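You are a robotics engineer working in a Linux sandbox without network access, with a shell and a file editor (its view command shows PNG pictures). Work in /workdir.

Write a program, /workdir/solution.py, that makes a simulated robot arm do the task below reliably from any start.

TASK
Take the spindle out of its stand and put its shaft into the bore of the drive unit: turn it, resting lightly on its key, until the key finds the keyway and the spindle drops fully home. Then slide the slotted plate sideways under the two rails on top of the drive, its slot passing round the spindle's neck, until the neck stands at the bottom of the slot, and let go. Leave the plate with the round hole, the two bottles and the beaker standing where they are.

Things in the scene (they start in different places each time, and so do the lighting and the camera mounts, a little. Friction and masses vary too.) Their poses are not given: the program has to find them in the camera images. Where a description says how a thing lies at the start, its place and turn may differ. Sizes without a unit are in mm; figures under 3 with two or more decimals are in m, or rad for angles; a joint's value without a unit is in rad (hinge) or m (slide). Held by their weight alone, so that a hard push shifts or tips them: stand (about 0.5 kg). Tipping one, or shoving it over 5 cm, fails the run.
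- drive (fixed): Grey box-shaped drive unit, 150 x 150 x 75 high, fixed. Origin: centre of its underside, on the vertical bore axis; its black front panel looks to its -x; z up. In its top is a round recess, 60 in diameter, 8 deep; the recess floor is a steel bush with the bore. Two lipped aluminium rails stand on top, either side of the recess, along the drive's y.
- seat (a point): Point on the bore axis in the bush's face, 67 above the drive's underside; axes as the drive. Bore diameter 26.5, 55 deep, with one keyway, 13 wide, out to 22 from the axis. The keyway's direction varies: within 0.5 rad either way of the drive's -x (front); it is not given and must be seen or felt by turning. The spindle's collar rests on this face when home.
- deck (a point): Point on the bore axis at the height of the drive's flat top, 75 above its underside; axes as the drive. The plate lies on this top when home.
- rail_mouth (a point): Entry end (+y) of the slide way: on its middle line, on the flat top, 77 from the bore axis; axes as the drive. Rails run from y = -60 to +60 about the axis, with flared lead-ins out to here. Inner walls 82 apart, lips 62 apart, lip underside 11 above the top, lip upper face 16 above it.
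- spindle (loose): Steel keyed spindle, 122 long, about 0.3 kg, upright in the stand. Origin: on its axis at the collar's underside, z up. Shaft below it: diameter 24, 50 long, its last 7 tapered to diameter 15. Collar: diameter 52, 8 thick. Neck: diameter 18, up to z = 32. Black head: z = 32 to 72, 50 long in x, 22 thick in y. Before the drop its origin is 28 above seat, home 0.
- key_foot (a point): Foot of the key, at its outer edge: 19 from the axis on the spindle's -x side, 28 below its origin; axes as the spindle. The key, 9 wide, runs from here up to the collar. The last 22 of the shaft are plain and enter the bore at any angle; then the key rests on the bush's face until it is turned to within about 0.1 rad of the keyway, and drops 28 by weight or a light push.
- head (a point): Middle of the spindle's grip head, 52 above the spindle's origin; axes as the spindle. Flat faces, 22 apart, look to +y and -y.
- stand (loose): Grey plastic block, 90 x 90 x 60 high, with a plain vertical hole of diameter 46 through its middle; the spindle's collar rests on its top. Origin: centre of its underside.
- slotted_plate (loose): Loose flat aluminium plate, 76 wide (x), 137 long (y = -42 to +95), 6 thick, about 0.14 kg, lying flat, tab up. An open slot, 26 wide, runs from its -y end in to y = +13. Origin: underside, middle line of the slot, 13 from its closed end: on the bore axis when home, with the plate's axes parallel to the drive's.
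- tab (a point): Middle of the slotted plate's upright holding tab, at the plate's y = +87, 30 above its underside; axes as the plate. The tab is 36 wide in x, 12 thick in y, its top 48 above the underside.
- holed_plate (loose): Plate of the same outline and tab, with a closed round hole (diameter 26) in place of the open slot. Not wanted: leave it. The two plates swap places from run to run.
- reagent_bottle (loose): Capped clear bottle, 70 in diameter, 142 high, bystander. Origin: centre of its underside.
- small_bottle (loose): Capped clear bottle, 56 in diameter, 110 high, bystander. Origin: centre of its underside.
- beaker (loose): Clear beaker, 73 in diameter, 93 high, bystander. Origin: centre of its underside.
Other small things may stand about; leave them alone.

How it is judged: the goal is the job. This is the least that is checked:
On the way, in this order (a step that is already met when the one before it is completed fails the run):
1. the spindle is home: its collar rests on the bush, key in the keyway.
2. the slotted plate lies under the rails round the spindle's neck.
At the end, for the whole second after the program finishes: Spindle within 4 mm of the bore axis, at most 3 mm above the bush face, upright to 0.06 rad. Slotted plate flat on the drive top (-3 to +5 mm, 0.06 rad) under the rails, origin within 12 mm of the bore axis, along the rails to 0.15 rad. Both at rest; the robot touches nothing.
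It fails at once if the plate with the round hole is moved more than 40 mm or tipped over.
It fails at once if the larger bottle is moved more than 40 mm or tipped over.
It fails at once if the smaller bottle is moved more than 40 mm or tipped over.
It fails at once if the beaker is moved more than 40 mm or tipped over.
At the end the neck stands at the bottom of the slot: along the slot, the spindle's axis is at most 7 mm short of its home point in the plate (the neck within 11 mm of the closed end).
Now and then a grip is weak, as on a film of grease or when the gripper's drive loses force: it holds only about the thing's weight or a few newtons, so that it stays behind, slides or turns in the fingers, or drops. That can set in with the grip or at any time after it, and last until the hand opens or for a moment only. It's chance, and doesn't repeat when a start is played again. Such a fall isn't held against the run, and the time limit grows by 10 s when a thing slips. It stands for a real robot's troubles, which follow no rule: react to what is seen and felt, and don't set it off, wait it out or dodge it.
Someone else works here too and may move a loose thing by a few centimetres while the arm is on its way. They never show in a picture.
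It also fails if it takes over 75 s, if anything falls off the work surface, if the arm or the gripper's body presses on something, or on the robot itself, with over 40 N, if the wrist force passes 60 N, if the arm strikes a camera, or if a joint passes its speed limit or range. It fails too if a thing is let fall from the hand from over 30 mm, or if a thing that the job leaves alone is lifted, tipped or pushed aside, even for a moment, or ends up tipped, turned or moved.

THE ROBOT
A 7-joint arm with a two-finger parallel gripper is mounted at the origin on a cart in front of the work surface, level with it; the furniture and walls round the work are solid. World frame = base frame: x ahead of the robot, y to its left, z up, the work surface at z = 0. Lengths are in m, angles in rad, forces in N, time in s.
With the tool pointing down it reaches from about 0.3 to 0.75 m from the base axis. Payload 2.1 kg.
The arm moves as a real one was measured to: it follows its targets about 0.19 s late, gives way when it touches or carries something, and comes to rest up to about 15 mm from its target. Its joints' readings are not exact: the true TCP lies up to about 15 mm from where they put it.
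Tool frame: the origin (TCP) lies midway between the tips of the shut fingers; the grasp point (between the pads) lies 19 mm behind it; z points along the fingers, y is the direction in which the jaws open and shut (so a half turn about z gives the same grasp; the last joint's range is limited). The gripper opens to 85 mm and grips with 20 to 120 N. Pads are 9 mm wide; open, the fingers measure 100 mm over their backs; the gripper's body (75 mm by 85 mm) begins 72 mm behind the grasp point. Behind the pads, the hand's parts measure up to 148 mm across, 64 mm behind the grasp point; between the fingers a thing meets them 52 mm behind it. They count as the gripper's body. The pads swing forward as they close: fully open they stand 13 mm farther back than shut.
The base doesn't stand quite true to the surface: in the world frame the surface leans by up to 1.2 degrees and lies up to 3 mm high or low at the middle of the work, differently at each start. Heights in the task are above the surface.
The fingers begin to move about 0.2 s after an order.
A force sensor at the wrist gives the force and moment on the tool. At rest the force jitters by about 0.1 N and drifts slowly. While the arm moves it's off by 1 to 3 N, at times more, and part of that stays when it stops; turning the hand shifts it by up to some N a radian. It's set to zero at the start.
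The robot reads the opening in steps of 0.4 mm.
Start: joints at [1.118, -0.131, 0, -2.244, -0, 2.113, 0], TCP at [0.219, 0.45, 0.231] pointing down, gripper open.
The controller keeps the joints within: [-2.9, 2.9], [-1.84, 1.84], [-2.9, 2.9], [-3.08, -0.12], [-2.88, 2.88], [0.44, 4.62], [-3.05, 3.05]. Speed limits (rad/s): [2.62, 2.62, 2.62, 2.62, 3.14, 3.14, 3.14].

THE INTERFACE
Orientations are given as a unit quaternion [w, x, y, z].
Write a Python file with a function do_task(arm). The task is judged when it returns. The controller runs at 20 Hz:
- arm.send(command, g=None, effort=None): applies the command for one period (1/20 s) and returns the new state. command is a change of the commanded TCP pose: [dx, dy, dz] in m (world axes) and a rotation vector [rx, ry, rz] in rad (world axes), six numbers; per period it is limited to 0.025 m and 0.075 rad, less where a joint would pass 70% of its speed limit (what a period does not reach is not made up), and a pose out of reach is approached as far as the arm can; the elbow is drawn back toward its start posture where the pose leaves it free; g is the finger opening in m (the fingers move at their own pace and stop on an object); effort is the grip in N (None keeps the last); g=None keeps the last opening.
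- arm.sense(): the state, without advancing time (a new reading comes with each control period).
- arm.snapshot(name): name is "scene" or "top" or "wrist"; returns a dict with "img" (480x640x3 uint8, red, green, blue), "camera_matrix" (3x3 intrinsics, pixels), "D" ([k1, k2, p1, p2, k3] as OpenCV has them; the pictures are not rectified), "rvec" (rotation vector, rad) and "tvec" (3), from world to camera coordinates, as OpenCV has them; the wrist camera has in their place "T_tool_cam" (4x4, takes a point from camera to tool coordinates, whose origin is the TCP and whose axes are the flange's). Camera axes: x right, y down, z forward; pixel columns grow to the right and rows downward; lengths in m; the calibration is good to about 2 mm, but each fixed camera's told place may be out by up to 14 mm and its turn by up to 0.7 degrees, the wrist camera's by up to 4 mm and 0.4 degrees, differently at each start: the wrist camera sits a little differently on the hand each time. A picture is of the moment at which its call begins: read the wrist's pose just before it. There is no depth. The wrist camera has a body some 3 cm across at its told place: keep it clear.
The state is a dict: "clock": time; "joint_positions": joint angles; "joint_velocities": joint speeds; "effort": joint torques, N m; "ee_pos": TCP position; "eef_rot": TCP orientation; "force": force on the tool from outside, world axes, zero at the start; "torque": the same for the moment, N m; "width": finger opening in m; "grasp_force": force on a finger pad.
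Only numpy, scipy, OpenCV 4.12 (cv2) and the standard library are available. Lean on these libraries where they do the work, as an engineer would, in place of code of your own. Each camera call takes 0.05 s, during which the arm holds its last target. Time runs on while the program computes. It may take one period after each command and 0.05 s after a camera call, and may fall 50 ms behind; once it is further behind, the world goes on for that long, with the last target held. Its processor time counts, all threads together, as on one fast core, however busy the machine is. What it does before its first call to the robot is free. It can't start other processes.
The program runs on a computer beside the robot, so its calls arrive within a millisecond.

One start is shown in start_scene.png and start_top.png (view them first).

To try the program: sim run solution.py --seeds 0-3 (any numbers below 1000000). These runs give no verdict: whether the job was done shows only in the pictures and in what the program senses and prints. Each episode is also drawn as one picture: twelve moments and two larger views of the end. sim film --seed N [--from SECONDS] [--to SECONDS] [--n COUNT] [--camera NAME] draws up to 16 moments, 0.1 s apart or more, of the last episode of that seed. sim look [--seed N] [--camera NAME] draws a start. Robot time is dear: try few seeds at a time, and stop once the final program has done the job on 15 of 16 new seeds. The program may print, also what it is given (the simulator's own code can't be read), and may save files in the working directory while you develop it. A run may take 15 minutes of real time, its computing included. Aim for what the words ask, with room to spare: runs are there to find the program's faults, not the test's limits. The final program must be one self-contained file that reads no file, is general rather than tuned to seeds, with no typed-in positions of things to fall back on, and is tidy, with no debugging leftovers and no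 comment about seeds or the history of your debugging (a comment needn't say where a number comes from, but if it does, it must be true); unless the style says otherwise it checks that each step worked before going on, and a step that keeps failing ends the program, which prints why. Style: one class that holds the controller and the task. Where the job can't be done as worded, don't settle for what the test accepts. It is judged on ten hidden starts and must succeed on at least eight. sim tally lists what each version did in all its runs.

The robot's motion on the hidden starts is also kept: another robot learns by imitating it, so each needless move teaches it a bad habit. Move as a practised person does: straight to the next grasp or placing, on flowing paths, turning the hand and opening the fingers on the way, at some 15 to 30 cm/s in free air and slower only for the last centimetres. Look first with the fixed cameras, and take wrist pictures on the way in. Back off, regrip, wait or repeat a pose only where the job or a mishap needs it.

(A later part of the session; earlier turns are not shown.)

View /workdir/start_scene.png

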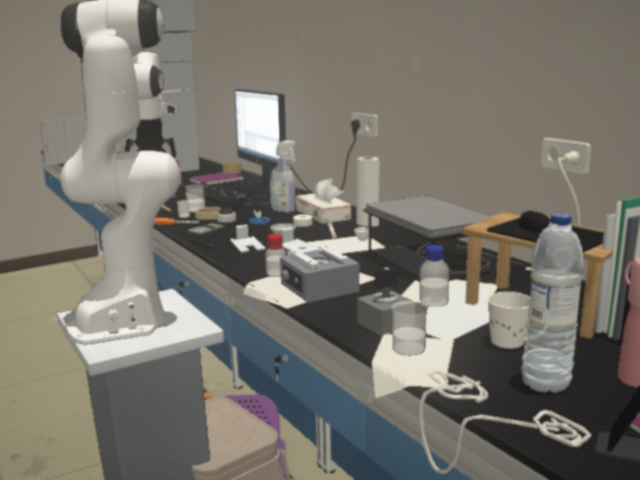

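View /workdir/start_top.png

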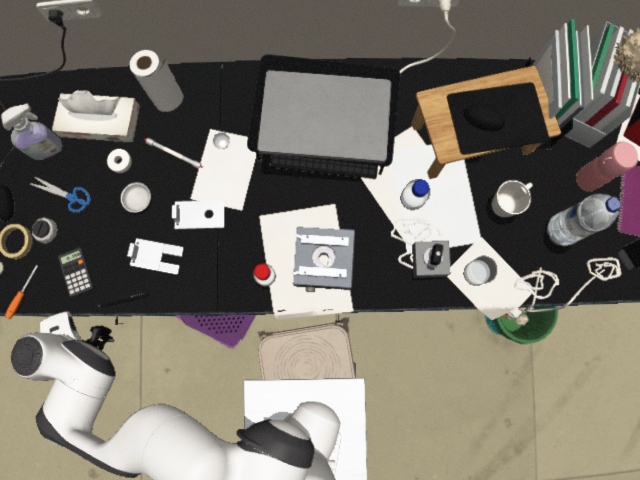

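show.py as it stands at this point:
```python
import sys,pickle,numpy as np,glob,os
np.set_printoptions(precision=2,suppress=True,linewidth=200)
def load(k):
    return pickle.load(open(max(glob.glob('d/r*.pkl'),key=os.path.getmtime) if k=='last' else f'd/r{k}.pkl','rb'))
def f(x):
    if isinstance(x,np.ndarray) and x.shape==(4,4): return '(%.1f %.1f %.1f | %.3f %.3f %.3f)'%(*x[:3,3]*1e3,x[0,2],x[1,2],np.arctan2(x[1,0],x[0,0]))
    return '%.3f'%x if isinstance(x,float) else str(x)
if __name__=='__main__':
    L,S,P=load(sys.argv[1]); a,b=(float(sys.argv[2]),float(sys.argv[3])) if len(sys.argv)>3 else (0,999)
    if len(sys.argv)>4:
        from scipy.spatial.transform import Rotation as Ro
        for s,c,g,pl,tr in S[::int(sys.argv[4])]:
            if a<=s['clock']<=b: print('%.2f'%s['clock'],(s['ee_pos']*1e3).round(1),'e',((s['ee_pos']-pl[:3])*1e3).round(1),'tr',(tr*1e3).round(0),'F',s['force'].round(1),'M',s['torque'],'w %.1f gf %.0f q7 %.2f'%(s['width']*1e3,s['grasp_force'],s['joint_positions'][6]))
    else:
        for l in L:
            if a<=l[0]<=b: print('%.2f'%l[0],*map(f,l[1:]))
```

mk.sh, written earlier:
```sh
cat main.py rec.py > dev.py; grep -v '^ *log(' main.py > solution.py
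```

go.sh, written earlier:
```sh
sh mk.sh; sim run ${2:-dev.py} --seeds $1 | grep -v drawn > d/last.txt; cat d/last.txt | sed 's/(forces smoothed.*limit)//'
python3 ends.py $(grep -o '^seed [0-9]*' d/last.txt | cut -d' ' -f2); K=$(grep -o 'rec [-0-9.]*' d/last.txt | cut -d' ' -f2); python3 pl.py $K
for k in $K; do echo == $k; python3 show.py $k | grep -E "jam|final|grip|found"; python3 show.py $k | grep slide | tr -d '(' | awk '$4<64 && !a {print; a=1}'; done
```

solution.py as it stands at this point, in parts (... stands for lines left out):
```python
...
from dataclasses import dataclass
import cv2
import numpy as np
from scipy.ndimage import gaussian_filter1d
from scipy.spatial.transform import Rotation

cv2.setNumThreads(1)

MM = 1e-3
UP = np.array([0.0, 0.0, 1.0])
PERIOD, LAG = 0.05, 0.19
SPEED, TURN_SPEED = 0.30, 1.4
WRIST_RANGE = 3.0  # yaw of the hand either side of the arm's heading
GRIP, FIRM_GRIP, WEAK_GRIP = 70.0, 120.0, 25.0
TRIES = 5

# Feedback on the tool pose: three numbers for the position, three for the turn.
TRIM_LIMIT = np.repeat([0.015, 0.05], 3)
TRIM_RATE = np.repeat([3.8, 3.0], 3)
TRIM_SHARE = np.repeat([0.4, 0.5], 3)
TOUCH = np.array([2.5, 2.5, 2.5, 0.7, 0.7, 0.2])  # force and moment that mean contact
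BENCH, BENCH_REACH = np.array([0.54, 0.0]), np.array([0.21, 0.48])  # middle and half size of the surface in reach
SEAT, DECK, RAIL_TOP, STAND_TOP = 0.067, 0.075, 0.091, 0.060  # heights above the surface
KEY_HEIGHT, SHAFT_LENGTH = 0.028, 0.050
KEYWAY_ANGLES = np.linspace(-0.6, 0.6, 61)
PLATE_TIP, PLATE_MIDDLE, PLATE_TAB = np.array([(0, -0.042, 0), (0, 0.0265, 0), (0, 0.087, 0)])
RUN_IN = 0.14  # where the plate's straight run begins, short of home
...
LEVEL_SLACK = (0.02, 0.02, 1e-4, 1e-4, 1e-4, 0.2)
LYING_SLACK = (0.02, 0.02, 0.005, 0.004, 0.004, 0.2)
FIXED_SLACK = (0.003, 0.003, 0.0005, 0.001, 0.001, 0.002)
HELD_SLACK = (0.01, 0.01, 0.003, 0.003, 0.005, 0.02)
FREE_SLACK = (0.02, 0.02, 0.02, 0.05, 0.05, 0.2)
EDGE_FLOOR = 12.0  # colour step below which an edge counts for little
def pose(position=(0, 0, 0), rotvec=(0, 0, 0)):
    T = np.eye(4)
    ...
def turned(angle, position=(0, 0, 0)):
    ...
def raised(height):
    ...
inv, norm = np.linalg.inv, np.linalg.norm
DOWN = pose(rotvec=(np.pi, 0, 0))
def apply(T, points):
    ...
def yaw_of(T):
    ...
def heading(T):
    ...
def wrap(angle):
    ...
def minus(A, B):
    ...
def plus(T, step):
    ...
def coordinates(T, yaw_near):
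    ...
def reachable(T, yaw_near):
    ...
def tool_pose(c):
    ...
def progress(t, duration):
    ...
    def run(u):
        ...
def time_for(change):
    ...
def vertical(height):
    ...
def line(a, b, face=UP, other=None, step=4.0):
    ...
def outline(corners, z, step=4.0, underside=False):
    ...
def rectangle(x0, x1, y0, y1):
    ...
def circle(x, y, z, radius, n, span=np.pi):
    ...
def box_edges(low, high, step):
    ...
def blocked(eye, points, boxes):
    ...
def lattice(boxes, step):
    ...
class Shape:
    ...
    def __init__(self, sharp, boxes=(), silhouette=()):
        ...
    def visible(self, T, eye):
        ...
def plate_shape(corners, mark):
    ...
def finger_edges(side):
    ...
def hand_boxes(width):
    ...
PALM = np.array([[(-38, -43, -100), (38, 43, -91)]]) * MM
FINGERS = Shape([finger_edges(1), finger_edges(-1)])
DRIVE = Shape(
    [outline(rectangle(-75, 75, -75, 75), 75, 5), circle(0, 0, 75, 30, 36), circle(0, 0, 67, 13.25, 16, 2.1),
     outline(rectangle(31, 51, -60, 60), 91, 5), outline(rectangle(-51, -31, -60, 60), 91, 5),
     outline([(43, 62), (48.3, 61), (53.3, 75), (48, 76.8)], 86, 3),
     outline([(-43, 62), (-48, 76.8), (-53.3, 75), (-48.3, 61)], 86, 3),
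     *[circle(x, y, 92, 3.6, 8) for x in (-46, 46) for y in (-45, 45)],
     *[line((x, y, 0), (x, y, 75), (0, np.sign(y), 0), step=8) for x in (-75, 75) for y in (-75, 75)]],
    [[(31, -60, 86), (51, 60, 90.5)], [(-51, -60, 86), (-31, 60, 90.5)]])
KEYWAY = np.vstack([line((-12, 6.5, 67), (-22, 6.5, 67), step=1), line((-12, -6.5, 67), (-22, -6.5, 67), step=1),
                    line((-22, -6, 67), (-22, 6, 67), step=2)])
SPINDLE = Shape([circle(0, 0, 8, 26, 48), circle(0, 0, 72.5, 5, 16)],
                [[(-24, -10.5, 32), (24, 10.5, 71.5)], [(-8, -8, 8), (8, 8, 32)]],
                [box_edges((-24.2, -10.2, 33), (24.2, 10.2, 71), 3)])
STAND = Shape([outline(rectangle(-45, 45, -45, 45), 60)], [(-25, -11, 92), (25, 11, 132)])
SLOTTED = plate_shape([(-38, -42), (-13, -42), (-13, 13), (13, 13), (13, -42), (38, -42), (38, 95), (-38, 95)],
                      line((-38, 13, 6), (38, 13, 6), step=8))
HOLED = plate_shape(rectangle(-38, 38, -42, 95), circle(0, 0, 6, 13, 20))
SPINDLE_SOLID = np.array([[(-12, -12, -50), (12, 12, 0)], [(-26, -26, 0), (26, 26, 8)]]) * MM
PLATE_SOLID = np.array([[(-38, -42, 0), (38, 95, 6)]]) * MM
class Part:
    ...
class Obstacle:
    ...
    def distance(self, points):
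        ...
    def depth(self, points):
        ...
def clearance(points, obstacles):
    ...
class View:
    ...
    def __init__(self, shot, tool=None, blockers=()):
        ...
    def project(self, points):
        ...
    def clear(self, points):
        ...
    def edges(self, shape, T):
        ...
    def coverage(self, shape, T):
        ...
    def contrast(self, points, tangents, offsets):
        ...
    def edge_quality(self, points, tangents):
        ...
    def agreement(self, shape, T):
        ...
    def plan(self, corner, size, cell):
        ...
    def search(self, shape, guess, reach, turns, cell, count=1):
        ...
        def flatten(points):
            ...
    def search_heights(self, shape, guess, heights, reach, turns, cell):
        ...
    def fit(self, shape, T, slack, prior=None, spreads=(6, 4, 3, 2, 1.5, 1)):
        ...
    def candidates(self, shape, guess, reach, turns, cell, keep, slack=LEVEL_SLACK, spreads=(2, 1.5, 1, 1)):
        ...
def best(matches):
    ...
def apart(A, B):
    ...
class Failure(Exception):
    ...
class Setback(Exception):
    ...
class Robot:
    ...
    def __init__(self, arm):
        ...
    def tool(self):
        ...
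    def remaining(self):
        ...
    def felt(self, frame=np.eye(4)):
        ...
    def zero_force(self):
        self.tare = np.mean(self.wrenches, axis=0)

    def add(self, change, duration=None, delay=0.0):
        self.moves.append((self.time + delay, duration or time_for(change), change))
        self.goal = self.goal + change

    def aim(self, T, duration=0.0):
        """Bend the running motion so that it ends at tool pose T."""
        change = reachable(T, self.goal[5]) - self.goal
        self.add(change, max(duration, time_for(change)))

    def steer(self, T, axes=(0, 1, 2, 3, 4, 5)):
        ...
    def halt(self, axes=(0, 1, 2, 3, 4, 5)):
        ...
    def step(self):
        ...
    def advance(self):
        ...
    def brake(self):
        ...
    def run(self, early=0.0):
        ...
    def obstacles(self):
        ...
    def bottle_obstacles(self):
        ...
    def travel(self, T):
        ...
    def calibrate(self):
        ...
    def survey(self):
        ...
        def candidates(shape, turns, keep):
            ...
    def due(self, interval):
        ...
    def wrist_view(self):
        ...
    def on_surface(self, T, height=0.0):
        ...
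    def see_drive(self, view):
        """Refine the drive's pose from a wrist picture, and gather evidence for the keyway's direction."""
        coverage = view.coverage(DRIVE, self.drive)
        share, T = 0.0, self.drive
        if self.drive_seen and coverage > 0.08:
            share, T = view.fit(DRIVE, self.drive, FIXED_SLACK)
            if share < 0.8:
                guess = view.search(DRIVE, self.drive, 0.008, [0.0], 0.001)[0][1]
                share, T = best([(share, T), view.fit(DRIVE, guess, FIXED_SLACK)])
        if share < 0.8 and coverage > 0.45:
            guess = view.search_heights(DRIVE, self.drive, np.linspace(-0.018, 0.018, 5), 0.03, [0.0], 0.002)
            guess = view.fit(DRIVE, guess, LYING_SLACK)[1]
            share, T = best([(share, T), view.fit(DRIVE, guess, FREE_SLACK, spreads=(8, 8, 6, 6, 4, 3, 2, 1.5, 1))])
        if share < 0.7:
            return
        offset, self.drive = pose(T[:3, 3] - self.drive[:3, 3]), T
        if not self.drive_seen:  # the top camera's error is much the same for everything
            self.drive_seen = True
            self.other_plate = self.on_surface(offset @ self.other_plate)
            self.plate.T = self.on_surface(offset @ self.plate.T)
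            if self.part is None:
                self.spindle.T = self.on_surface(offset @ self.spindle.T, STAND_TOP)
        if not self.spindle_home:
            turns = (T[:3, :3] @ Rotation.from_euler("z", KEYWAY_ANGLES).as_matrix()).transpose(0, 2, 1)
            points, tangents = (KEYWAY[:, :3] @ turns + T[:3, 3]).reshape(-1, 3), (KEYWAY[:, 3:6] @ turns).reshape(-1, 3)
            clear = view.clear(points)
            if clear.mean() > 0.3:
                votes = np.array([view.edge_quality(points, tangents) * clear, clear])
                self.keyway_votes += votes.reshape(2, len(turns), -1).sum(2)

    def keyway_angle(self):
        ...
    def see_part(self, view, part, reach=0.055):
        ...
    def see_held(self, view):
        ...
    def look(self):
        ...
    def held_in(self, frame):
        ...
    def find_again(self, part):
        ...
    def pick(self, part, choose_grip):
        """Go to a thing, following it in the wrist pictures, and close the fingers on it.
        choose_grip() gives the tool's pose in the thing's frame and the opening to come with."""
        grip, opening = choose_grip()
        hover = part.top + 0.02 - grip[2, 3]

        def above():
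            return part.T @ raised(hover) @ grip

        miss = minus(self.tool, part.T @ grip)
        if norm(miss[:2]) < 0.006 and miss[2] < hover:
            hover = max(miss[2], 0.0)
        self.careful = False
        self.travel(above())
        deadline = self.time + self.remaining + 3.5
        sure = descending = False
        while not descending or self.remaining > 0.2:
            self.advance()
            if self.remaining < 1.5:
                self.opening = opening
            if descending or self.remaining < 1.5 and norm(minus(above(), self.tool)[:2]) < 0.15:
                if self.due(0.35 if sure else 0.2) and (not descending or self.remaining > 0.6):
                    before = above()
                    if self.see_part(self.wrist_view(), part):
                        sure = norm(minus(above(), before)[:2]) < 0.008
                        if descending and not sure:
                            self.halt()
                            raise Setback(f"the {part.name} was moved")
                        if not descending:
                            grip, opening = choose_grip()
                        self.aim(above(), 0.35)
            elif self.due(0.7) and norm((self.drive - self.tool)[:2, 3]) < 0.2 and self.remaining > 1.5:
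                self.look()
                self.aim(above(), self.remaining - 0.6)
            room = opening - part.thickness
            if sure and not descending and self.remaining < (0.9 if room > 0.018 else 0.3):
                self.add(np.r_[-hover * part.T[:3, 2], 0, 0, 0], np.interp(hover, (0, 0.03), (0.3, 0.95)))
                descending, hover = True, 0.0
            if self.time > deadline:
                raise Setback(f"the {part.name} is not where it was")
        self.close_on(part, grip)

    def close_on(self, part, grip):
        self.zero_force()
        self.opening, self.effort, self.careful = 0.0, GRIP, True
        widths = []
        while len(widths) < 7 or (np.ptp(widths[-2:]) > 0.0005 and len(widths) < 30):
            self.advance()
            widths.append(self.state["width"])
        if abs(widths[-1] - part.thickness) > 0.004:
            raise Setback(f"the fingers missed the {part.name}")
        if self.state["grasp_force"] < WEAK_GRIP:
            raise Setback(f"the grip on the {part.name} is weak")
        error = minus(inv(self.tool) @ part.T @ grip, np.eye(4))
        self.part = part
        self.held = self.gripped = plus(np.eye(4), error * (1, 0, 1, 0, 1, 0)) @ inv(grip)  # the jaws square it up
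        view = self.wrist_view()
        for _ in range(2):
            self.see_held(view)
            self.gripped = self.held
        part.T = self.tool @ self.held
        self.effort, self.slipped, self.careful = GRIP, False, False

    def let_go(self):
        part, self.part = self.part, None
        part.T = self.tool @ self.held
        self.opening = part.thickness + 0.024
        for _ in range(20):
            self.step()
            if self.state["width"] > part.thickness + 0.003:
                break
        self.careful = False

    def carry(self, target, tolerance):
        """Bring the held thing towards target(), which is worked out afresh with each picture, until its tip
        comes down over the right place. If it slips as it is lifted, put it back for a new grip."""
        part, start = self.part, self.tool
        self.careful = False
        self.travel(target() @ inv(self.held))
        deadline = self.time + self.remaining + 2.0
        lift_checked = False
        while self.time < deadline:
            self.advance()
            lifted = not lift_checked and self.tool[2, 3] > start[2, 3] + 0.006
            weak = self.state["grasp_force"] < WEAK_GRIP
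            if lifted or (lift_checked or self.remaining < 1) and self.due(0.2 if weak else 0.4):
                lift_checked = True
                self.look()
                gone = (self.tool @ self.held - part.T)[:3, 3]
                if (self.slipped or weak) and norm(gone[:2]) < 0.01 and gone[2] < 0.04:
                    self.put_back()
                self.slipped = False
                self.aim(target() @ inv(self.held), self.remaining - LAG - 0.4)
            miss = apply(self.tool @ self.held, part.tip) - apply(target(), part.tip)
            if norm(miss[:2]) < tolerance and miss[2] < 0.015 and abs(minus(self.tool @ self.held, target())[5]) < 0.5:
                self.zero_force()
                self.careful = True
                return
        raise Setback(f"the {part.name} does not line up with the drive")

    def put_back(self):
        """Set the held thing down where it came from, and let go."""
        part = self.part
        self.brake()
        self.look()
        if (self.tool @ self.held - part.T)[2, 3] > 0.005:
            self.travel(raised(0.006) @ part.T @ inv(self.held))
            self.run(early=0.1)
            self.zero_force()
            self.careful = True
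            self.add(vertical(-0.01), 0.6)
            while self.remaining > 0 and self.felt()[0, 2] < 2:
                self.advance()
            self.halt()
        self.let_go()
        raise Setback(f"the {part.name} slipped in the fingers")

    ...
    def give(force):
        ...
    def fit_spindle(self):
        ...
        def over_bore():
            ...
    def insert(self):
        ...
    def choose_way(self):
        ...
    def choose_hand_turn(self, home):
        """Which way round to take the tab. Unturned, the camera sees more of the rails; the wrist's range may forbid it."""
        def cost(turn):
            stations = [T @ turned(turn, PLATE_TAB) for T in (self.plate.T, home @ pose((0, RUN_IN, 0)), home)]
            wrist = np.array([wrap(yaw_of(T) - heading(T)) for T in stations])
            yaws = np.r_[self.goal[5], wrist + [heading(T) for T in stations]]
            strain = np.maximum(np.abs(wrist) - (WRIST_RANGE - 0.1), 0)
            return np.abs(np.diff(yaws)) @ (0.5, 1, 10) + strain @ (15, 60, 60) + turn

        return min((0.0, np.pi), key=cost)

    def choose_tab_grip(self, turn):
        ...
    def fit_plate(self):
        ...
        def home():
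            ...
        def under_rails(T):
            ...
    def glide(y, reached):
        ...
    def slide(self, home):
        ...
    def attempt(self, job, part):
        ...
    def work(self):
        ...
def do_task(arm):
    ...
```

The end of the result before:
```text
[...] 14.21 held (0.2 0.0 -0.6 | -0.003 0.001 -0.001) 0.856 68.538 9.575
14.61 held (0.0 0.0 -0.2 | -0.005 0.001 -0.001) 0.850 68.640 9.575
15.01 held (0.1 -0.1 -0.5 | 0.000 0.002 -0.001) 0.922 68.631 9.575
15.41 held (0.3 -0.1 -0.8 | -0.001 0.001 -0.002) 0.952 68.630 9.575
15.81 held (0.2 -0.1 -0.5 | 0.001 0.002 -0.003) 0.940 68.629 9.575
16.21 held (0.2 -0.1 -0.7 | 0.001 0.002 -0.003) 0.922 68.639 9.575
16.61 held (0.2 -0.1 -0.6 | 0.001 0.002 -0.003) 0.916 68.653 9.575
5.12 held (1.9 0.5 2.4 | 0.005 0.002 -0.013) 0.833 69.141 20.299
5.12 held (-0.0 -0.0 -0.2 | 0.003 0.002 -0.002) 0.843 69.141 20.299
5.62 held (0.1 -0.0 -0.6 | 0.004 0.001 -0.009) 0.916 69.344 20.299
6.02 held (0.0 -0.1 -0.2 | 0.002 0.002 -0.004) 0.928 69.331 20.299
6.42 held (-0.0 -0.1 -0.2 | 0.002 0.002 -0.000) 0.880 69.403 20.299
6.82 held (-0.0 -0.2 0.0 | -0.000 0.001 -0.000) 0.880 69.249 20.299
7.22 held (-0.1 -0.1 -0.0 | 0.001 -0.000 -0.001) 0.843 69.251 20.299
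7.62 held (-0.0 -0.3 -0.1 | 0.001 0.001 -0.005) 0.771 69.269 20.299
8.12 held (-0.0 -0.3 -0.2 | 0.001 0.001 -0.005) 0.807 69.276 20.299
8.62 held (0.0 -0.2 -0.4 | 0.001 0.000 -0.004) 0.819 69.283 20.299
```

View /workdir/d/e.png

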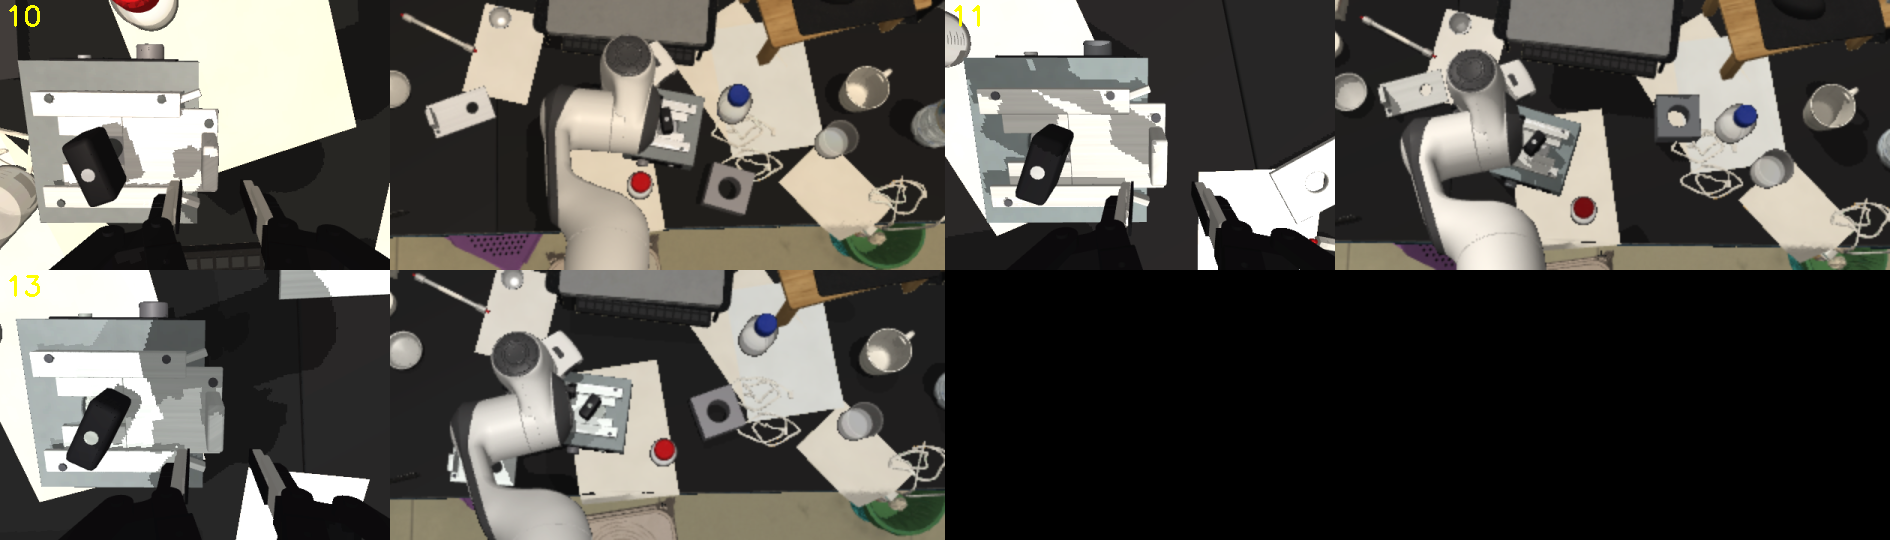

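```bash
cd /workdir && python3 - <<'E'
exec(open('ed.py').read())
rep("    def carry","            miss = apply(self.tool @ self.held, part.tip)",'''    def carry(self, target, tolerance):
        """Bring the held thing towards target(), which is worked out afresh with each picture, until its tip
        comes down over the right place. If the grip fails as it is lifted, put it back for a new one."""
        part, start, first_grip = self.part, self.tool, self.held
        self.careful = False
        self.travel(target() @ inv(self.held))
        deadline = self.time + self.remaining + 2.0
        lift_checked, weak_for = False, 0.0
        while self.time < deadline:
            self.advance()
            weak_for = weak_for + PERIOD if self.state["grasp_force"] < WEAK_GRIP else 0.0
            lifted = not lift_checked and self.tool[2, 3] > start[2, 3] + 0.006
            if lifted or (lift_checked or self.remaining < 1) and self.due(0.2 if weak_for else 0.4):
                lift_checked = True
                self.look()
                slid = minus(self.held, first_grip)
                failing = weak_for > 0.22 or norm(slid[:3]) > 0.008 or norm(slid[3:]) > 0.1
                if failing and norm((self.tool @ self.held - part.T)[:2, 3]) < 0.02:
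                    self.put_back()
                self.aim(target() @ inv(self.held), self.remaining - LAG - 0.4)
''')
sub('''        self.careful = True
        aside = np.zeros(2)''','''        self.careful, self.slipped = True, False
        aside = np.zeros(2)''')
sub("self.effort, self.slipped, self.careful = GRIP, False, False","self.effort, self.careful = GRIP, False")
save()
E
sh mk.sh; awk 'length>120{print FILENAME": "FNR": "length}' solution.py; python3 -m pyflakes solution.py 2>&1 | head; sh go.sh 19,100,101,102
```

```text
solution.py: 690: 121
solution.py: 972: 124
seed 19: ran (21.73 s, 0.43 s of it while the program computed)
  peaks : {'wrist_N': 6.59, 'joint_speed': 0.34}
  printed:
    Done: the spindle is home and the plate is round its neck.
    rec -0.0211 t=20.4
seed 100: ran (21.24 s, 0.49 s of it while the program computed)
  peaks : {'wrist_N': 5.99, 'joint_speed': 0.32}
  printed:
    Done: the spindle is home and the plate is round its neck.
    rec -0.0856 t=19.9
seed 101: ran (20.41 s, 0.66 s of it while the program computed)
  peaks : {'wrist_N': 6.24, 'joint_speed': 0.35}
  printed:
    Done: the spindle is home and the plate is round its neck.
    rec -0.0656 t=19.1
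seed 102: ran (22.25 s, 0.75 s of it while the program computed)
  peaks : {'wrist_N': 10.49, 'joint_speed': 0.45}; upsets: ['slotted_plate was moved 26 mm at 11.4 s']
  printed:
    Trying again: the plate was moved.
    Done: the spindle is home and the plate is round its neck.
    rec 0.0014 t=20.9
4 run
== -0.0211
5.28 griperr (3.3 0.2 3.7 | 0.004 -0.006 0.002)
10.18 grip 3.142 3.142
13.53 griperr (0.8 3.5 0.4 | -0.003 0.005 -0.009)
20.28 final (0.2 -5.0 -0.6 | 0.001 -0.002 -0.011) True
17.68 slide -1.7 62.6 0.1 | -0.004 -0.010 0.002) [ 0.11 -1.11 -1.34] [-0.05  0.   -0.  ] [0. 0. 0.] 0.000
== -0.0856
5.59 griperr (0.9 0.9 2.3 | -0.002 -0.002 -0.012)
10.14 grip 0.000 0.000
14.04 griperr (2.9 0.3 0.7 | 0.005 0.010 0.003)
19.79 final (-0.0 -4.9 -1.2 | -0.001 -0.006 0.001) True
17.09 slide 2.3 62.0 2.2 | 0.001 -0.012 -0.004) [-0.84  1.03  0.21] [0.08 0.06 0.  ] [0. 0. 0.] 0.000
== -0.0656
5.56 griperr (2.1 -0.3 3.3 | 0.002 -0.007 -0.006)
10.71 grip 0.000 0.000
13.96 griperr (3.6 -1.9 0.5 | 0.008 0.006 -0.000)
18.96 final (1.0 -5.5 -1.4 | -0.001 -0.006 0.001) True
16.31 slide -0.3 63.6 1.3 | 0.002 -0.009 0.001) [ 0.07 -0.25  0.07] [ 0.05 -0.03 -0.01] [0. 0. 0.] 0.000
== 0.0014
5.35 griperr (1.9 2.7 4.1 | 0.008 -0.002 -0.001)
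10.20 grip 3.142 0.000
11.70 grip 3.142 0.000
13.55 griperr (4.5 -0.9 -5.1 | 0.002 0.000 -0.004)
20.80 final (0.1 -4.8 -0.5 | -0.001 -0.003 0.000) True
18.10 slide -0.5 63.1 2.6 | -0.002 -0.006 0.003) [-0.63 -0.28  0.18] [0.04 0.01 0.01] [0. 0. 0.] 0.000
```

```bash
cd /workdir && python3 show.py 0.0014 10 14 | cut -c1-150; python3 show.py 0.0014 10.2 14 2 | cut -c1-150
```

View /workdir/d/e.png

View /workdir/d/p.png

```text
10.20 grip 3.142 0.000
10.50 drive (504.7 38.1 4.8 | -0.016 -0.009 -0.117) 0.935 0.637
11.30 plate (636.2 255.9 6.4 | -0.017 -0.009 -2.992) 0.920
11.65 plate (611.9 264.0 6.1 | -0.016 -0.009 -2.994) 0.864
11.70 plate (611.9 264.1 6.1 | -0.015 -0.009 -2.995) 0.907
11.70 grip 3.142 0.000
11.90 plate (612.0 264.2 6.6 | -0.015 -0.009 -2.996) 0.945
12.25 plate (611.8 263.8 6.3 | -0.015 -0.007 -2.995) 0.900
12.60 plate (611.8 264.4 7.4 | -0.016 -0.005 -2.996) 0.879
13.55 griperr (4.5 -0.9 -5.1 | 0.002 0.000 -0.004)
13.55 held (-0.3 -0.2 -0.2 | 0.004 0.001 -0.003) 0.881 73.764 9.192
13.55 held (-0.1 -0.0 -0.1 | 0.003 0.001 0.000) 0.880 73.764 9.192
10.25 [504.2  37.3 100.2] e [ 1.2  0.6 -0.1] tr [  0.  -1.   2.  -5. -15.   6.] F [0.  0.3 0.1] M [0.03 0.01 0.01] w 33.7 gf 0 q7 0.12
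10.35 [504.2  37.2 100.2] e [ 1.2  0.5 -0.1] tr [ -0.  -1.   3.  -6. -14.   7.] F [-0.2  0.1  0. ] M [ 0.02  0.02 -0.  ] w 46.0 gf 0 q7 0.12
10.45 [504.3  37.1 100.3] e [ 1.3  0.4 -0.4] tr [ -1.  -1.   3.  -7. -14.   7.] F [-0.1  0.5 -0.2] M [0.03 0.03 0.01] w 46.0 gf 0 q7 0.12
10.60 [506.6  37.2 105.6] e [3.6 0.5 1.6] tr [ -1.  -1.   3.  -8. -13.   8.] F [ 0.2  0.1 -0.8] M [0.01 0.03 0.02] w 46.0 gf 0 q7 0.12
10.70 [507.9  37.2 113.9] e [ 4.8  0.5 -5.2] tr [-3. -2.  3. -9. -9.  8.] F [-0.1 -1.1 -1.1] M [0.02 0.02 0.01] w 46.0 gf 0 q7 0.12
10.80 [506.4  37.  127. ] e [ 3.4  0.2 -4.9] tr [-4. -2.  4. -9. -4.  8.] F [ 1.1 -0.7 -1.2] M [0.01 0.06 0.  ] w 46.0 gf 0 q7 0.12
10.90 [506.4  37.7 145.1] e [ 2.6  0.3 -1.6] tr [-6. -2.  4. -9. -2.  8.] F [ 0.7 -0.8  1.1] M [ 0.    0.06 -0.  ] w 46.0 gf 0 q7 0.12
11.00 [509.8  40.9 162.7] e [3.  0.6 2.3] tr [-7. -2.  4. -9.  0.  7.] F [-0.1  0.4  1.5] M [-0.04  0.06  0.02] w 46.0 gf 0 q7 0.12
11.10 [515.8  48.  174. ] e [1.8 0.8 5. ] tr [-7. -2.  3. -8.  4.  6.] F [-0.4 -0.3  1.6] M [-0.06  0.06 -0.  ] w 40.2 gf 0 q7 0.12
11.20 [523.7  60.1 179.1] e [-2.9  0.7  7.3] tr [-7. -2.  2. -8. 10.  4.] F [-1.5  1.2  0.5] M [-0.08  0.12 -0.01] w 36.0 gf 0 q7 0.12
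11.30 [536.9  77.4 180. ] e [-7.2  1.1  9.1] tr [-5. -2. -1. -9. 16. -0.] F [-2.   1.   0.8] M [-0.04  0.13  0.  ] w 36.0 gf 0 q7 0.12
11.45 [566.1 107.4 172.2] e [-9.9  0.4  8.4] tr [ -4.  -1.  -5. -10.  21.  -4.] F [-0.   2.1  0.2] M [ 0.07 -0.01  0.01] w 36.0 gf 0 q7 0.14
11.55 [584.8 123.7 160.5] e [-10.   -1.3   4. ] tr [ -3.  -1.  -6. -12.  24.  -6.] F [1.1 0.7 0.7] M [0.03 0.02 0.01] w 36.0 gf 0 q7 0.14
11.65 [604.2 138.5 145. ] e [-6.5 -0.7 -1.4] tr [ -3.  -1.  -7. -14.  26.  -7.] F [0.3 0.9 1.2] M [ 0.03 -0.03 -0.  ] w 36.0 gf 0 q7 0.14
11.85 [630.9 159.6 108.6] e [ 26.7  21.1 -36.4] tr [ -7.  -5.  -2. -13.  24. -13.] F [ 1.   2.6 -2.8] M [ 0.16 -0.16  0.  ] w 36.0 gf 0 q7 0.14
12.00 [628.5 153.8 105. ] e [ 24.3  15.1 -40. ] tr [-13. -11.   3. -12.  18. -21.] F [ 1.5  1.6 -2.9] M [ 0.07 -0.05  0.01] w 39.8 gf 0 q7 0.16
12.10 [623.5 143.6 121. ] e [ 17.6   1.5 -24. ] tr [-15. -15.   9. -10.  11. -21.] F [-0.6 -0.3 -0.5] M [-0.01 -0.05  0.  ] w 36.0 gf 0 q7 0.16
12.20 [616.7 137.4 141.9] e [ 8.1 -9.9 -3. ] tr [-15. -14.  14.  -7.   9. -17.] F [ 0.6 -2.4  0. ] M [-0.15  0.05 -0.02] w 36.0 gf 0 q7 0.16
12.35 [610.6 147.9 159.2] e [-2.7 -9.  16.6] tr [-15. -10.  14.  -3.  12. -11.] F [ 0.2 -0.9  2.6] M [ 0.01  0.   -0.01] w 36.0 gf 0 q7 0.16
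12.45 [605.8 159.7 152.4] e [-15.2 -12.6  24.6] tr [-12.  -7.  11.  -1.  17.  -6.] F [0.1 0.2 1.9] M [0.07 0.02 0.02] w 36.0 gf 0 q7 0.16
12.55 [603.5 168.6 132.3] e [-20.1  -8.9  19.5] tr [-7. -4. 10.  1. 18. -3.] F [-0.7 -0.9  2.4] M [0.07 0.06 0.01] w 36.0 gf 0 q7 0.16
12.70 [610.8 176.2  87.2] e [-13.6  -2.6  -4.2] tr [-2. -1. 10.  2. 15. -2.] F [-1.   0.2 -0.4] M [ 0.06 -0.07 -0.  ] w 36.0 gf 0 q7 0.16
12.80 [614.9 176.9  59.8] e [-9.3 -1.2  4.3] tr [ 3.  0. 10.  1. 10. -1.] F [ 0.6 -0.2 -1.5] M [ 0.04 -0.04 -0.  ] w 36.0 gf 0 q7 0.16
12.90 [619.5 176.4  42.1] e [-4.6 -1.3  2. ] tr [ 6.  0. 10. -1.  4.  1.] F [ 1.5 -0.9 -0.1] M [ 0.01 -0.04  0.  ] w 36.0 gf 0 q7 0.16
13.00 [623.8 176.3  33.5] e [-0.3 -1.4  3. ] tr [ 7.  1. 10. -3. -2.  3.] F [ 0.8 -0.6 -1.4] M [ 0.   -0.05 -0.02] w 36.0 gf 0 q7 0.16
13.10 [626.4 177.4  31. ] e [ 2.2 -0.5  5.8] tr [ 7.  1.  9. -5. -6.  5.] F [ 0.3  0.3 -0.5] M [ 0.   -0.05 -0.01] w 36.0 gf 0 q7 0.16
13.20 [627.1 179.2  31. ] e [2.9 1.1 8.2] tr [ 6.  1.  7. -7. -9.  6.] F [0.1 0.6 0.5] M [ 0.02 -0.02  0.01] w 36.0 gf 0 q7 0.16
13.30 [627.2 180.5  30.9] e [3.  2.3 8.5] tr [  5.   1.   3.  -8. -10.   6.] F [0.1 0.1 0.4] M [ 0.04 -0.    0.01] w 36.0 gf 0 q7 0.16
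13.40 [627.4 180.6  29.8] e [3.2 2.4 7.1] tr [  4.   0.   0.  -9. -11.   4.] F [ 0.3 -0.3 -0.3] M [ 0.03 -0.01  0.02] w 22.6 gf 0 q7 0.16
13.50 [628.  180.   28.4] e [3.8 1.8 5.4] tr [  3.  -1.  -2.  -9. -11.   3.] F [1.7 0.1 0.9] M [-0.13 -0.37 -0.01] w 9.2 gf 73 q7 0.16
13.65 [628.6 179.5  28.2] e [4.4 1.3 5.1] tr [  1.  -1.  -4.  -9. -11.   2.] F [-1.4  0.9  7.7] M [ 0.07  0.52 -0.01] w 9.2 gf 73 q7 0.16
13.75 [628.6 179.5  28.2] e [4.4 1.3 5. ] tr [ -0.  -2.  -6.  -9. -10.   1.] F [-1.8  1.   7.5] M [ 0.16  0.52 -0.02] w 9.2 gf 73 q7 0.16
13.85 [628.6 179.5  28.2] e [4.4 1.3 4.7] tr [-2. -2. -8. -9. -9. -1.] F [-1.2  1.1  6.9] M [ 0.21  0.41 -0.01] w 9.2 gf 73 q7 0.16
13.95 [628.6 179.5  28.3] e [4.5 1.3 2.2] tr [-3. -3. -9. -9. -8. -2.] F [0.4 1.1 2.3] M [ 0.24  0.01 -0.02] w 9.2 gf 73 q7 0.16
```

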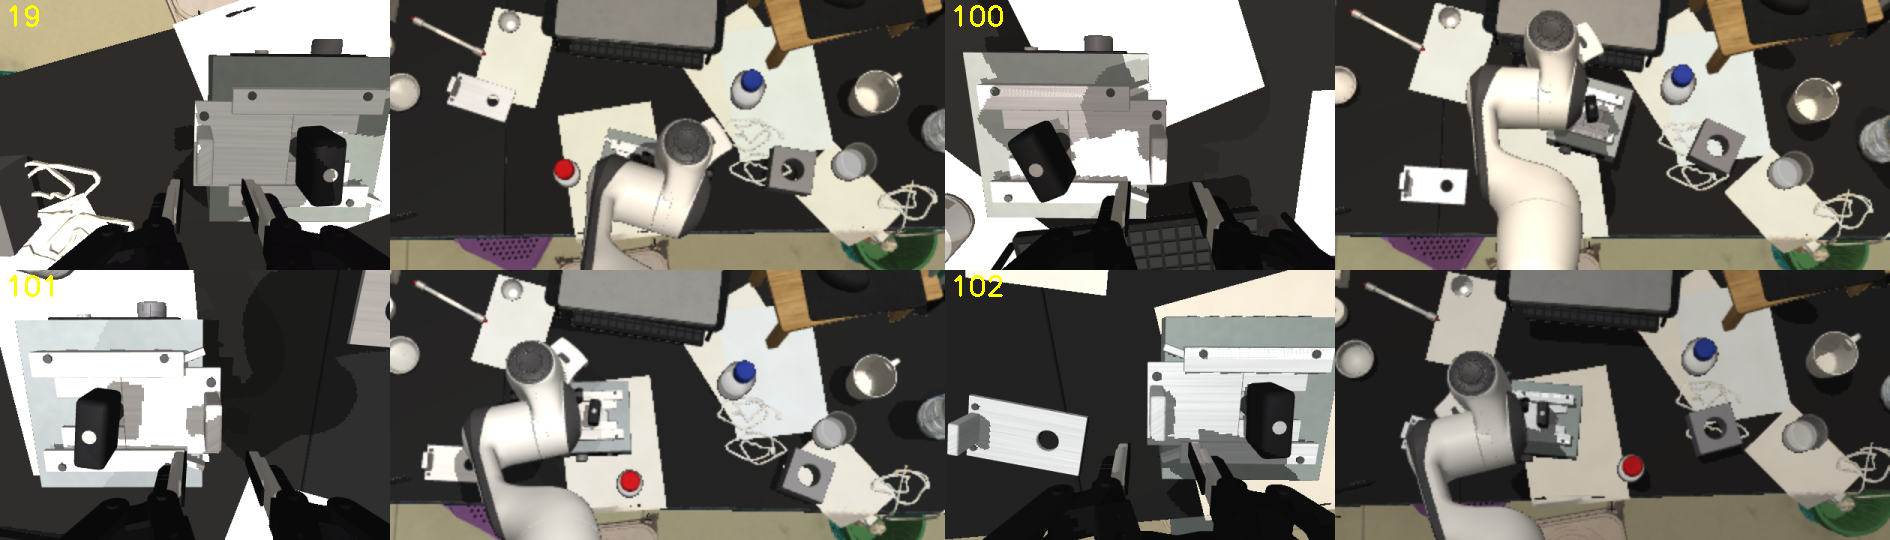

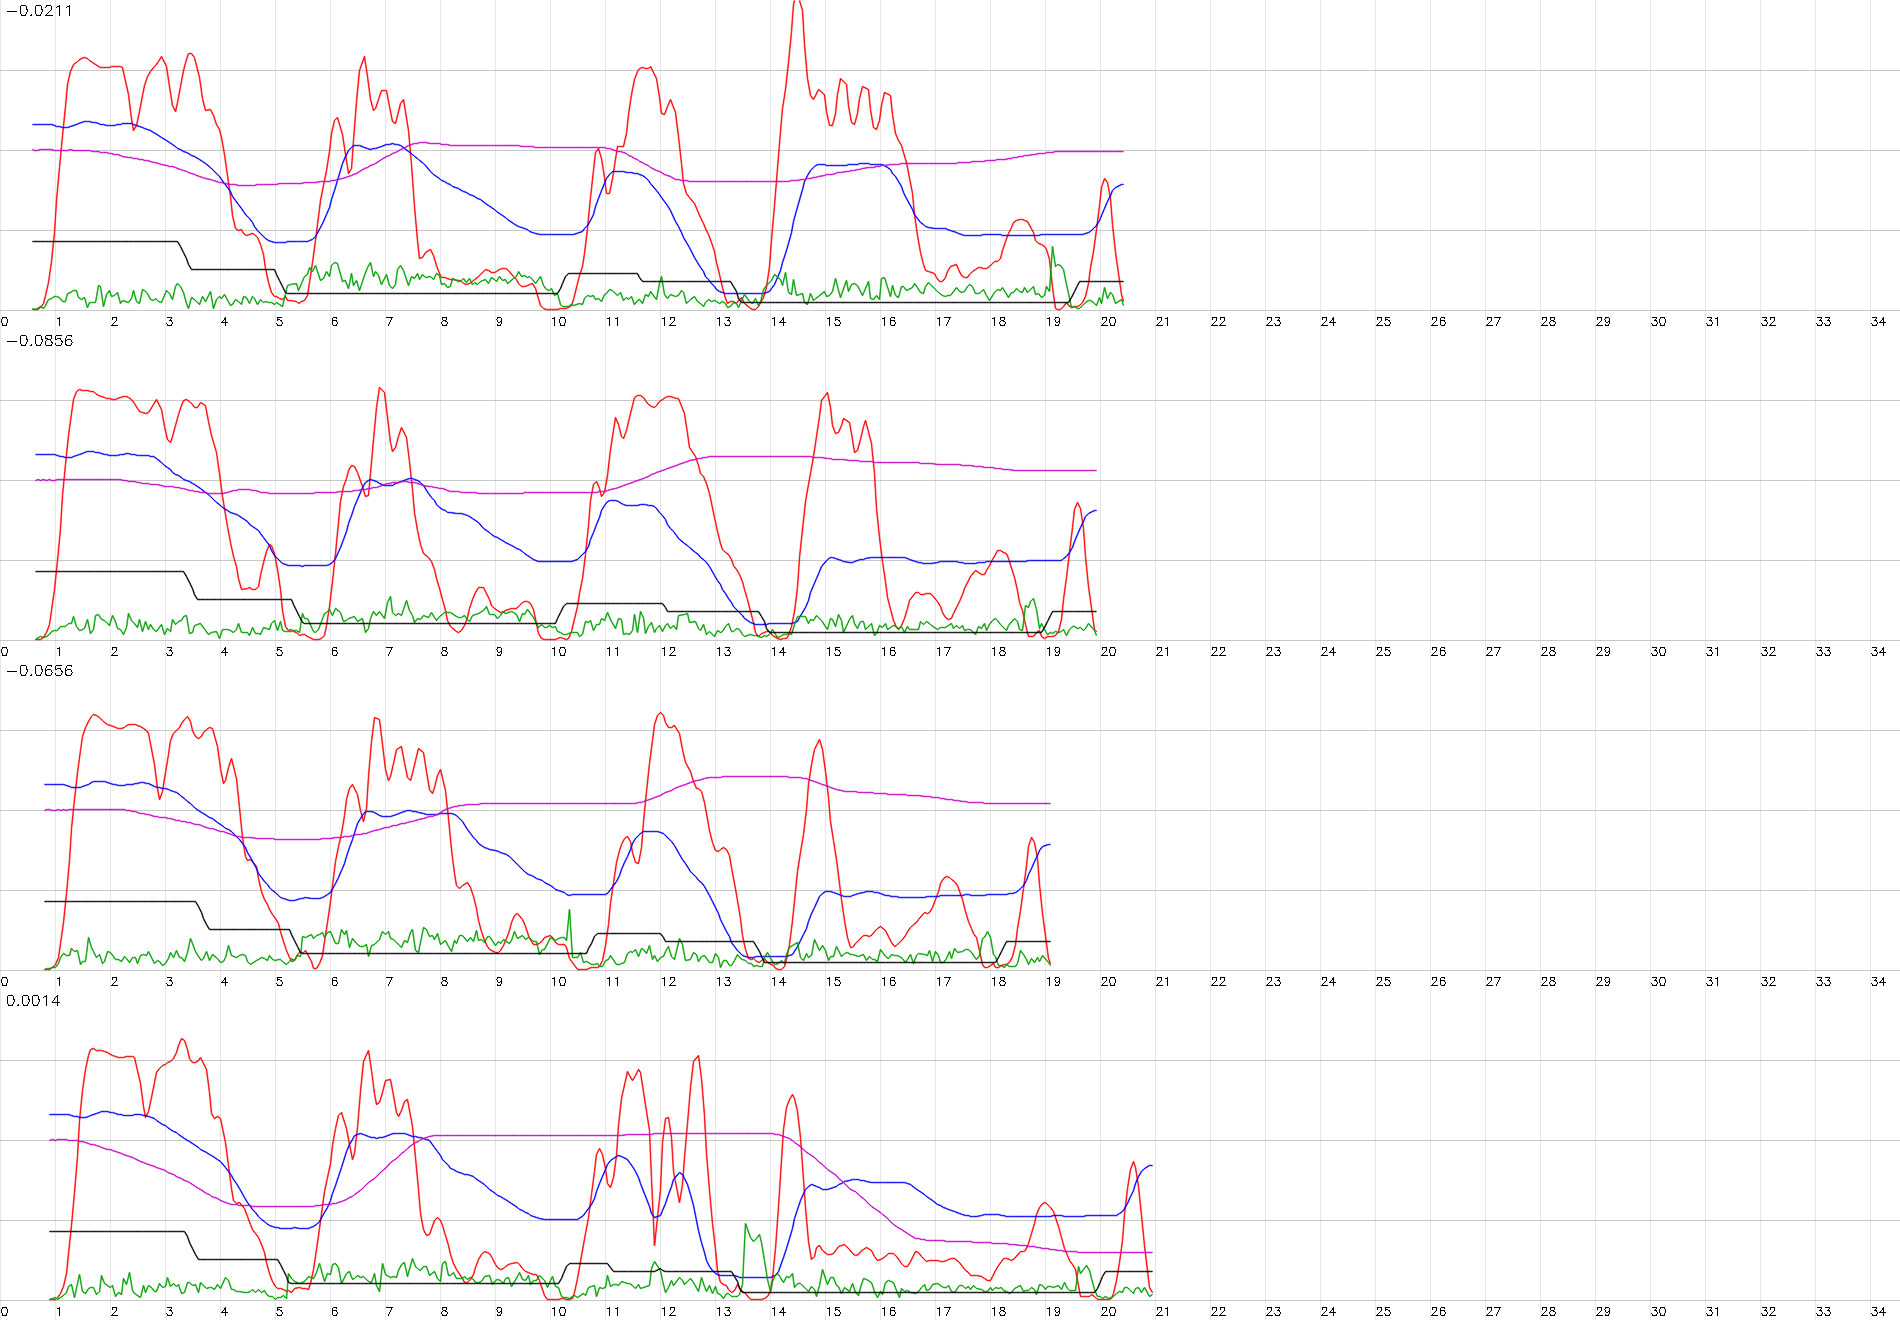

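```bash
cd /workdir && python3 - <<'E'
exec(open('ed.py').read())
sub("SPEED, TURN_SPEED = 0.30, 1.4","SPEED, TURN_SPEED = 0.28, 1.4")
sub('''    def aim(self, T''','''    def cut_short(self, move):
        """Leave out what is left of one sub-movement."""
        start, duration, change = move
        self.moves = [other for other in self.moves if other is not move]
        self.goal = self.goal - (1 - progress(self.time - start, duration)) * change

    def aim(self, T''')
rep("        grip, opening = choose_grip()\n        hover","        self.close_on(part, grip)",'''        grip, opening = choose_grip()
        miss = minus(self.tool, part.T @ grip)
        astride = norm(miss[:2]) < 0.006 and self.tool[2, 3] < part.T[2, 3] + part.top + 0.02
        descent = None  # the sub-movement that takes the fingers down round the handle

        def hover():
            return max(miss[2], 0.0) if astride else part.top + 0.02 - grip[2, 3]

        def target():
            return part.T @ raised(0.0 if descent else hover()) @ grip

        self.careful, sure = False, False
        self.travel(target())
        deadline = self.time + self.remaining + 4.5
        while not descent or self.remaining > 0.2:
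            self.advance()
            if self.remaining < 1.5:
                self.opening = opening
            if descent or self.remaining < 1.5 and norm(minus(target(), self.tool)[:2]) < 0.15:
                if self.due(0.35 if sure else 0.2) and (not descent or self.remaining > 0.6):
                    before = target()
                    if self.see_part(self.wrist_view(), part):
                        sure = norm(minus(target(), before)[:2]) < 0.008
                        if descent and not sure:  # it has been moved
                            self.cut_short(descent)
                            descent, astride = None, False
                        if not descent:
                            grip, opening = choose_grip()
                        self.aim(target(), 0.35)
            elif self.due(0.7) and norm((self.drive - self.tool)[:2, 3]) < 0.2 and self.remaining > 1.5:
                self.look()
                self.aim(target(), self.remaining - 0.6)
            if sure and not descent and self.remaining < (0.9 if opening > part.thickness + 0.018 else 0.3):
                self.add(np.r_[-hover() * part.T[:3, 2], 0, 0, 0], np.interp(hover(), (0, 0.03), (0.3, 0.95)))
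                descent = self.moves[-1]
            if self.time > deadline:
                raise Setback(f"the {part.name} is not where it was")
''')
sub('''            points, tangents = (KEYWAY[:, :3] @ turns + T[:3, 3]).reshape(-1, 3), (KEYWAY[:, 3:6] @ turns).reshape(-1, 3)
''','''            points = (KEYWAY[:, :3] @ turns + T[:3, 3]).reshape(-1, 3)
            tangents = (KEYWAY[:, 3:6] @ turns).reshape(-1, 3)
''')
sub('''"""Which way round to take the tab. Unturned, the camera sees more of the rails; the wrist's range may forbid it."""''','''"""Which way round to take the tab: unturned shows more of the rails, if the wrist's range allows it."""''')
save()
E
sh go.sh 102,13; python3 show.py 0.0014 10 14 | cut -c1-150; awk 'length>120{print FILENAME": "FNR": "length}' solution.py
```

View /workdir/d/p.png

```text
seed 102: ran (22.27 s, 0.62 s of it while the program computed)
  peaks : {'wrist_N': 6.74, 'joint_speed': 0.43}; upsets: ['slotted_plate was moved 26 mm at 11.6 s']
  printed:
    Done: the spindle is home and the plate is round its neck.
    rec 0.0014 t=21.0
seed 13: ran (20.17 s, 0.78 s of it while the program computed)
  peaks : {'wrist_N': 4.81, 'joint_speed': 0.46}; upsets: ['slotted_plate was moved 32 mm at 11.2 s']
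  printed:
    Done: the spindle is home and the plate is round its neck.
    rec -0.0127 t=18.9
2 run
== 0.0014
5.47 griperr (2.0 2.7 3.8 | 0.009 -0.002 -0.000)
10.38 grip 3.142 0.000
13.57 griperr (0.2 1.2 -1.2 | 0.004 0.006 -0.008)
20.82 final (0.5 -4.9 -0.7 | -0.003 -0.004 0.002) True
18.12 slide -0.4 62.8 2.4 | -0.002 -0.007 0.003) [-0.9   0.15 -0.  ] [ 0.04 -0.   -0.01] [0. 0. 0.] 0.000
== -0.0127
5.28 griperr (2.9 -0.3 3.6 | 0.002 -0.007 0.002)
9.82 grip 0.000 0.000
13.53 griperr (2.5 0.9 0.3 | 0.007 0.008 -0.004)
18.73 final (-0.4 -5.2 -0.6 | -0.006 -0.009 0.003) True
16.07 slide 0.5 62.3 1.5 | 0.002 -0.009 0.000) [-0.69  1.95  0.78] [0.08 0.06 0.  ] [0. 0. 0.] 0.000
10.03 ins (0.5 0.6 65.5 | 0.001 -0.009 0.055) [-0.85 -0.58  6.22] [-0.42  0.18 -0.01] False
10.07 ins (1.0 0.7 65.5 | -0.000 -0.009 0.055) [-0.83  0.11  3.71] [-0.18  0.2  -0.01] False
10.12 ins (1.0 0.7 65.5 | -0.000 -0.008 0.055) [-0.75  0.21  3.05] [-0.06  0.17 -0.01] False
10.38 grip 3.142 0.000
10.62 drive (504.7 38.0 4.8 | -0.016 -0.008 -0.117) 0.934 0.632
11.53 plate (636.5 255.9 6.2 | -0.017 -0.009 -2.994) 0.930
11.88 plate (611.9 264.0 6.3 | -0.017 -0.008 -2.994) 0.883
12.07 plate (611.8 264.3 6.3 | -0.016 -0.009 -2.996) 0.945
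12.43 plate (611.4 264.9 6.6 | -0.016 -0.009 -2.996) 0.940
13.57 griperr (0.2 1.2 -1.2 | 0.004 0.006 -0.008)
13.57 held (-0.8 -0.1 2.0 | 0.002 0.001 -0.002) 0.669 69.836 9.575
13.57 held (-0.9 -0.2 -0.6 | 0.002 0.001 0.002) 0.847 69.836 9.575
```

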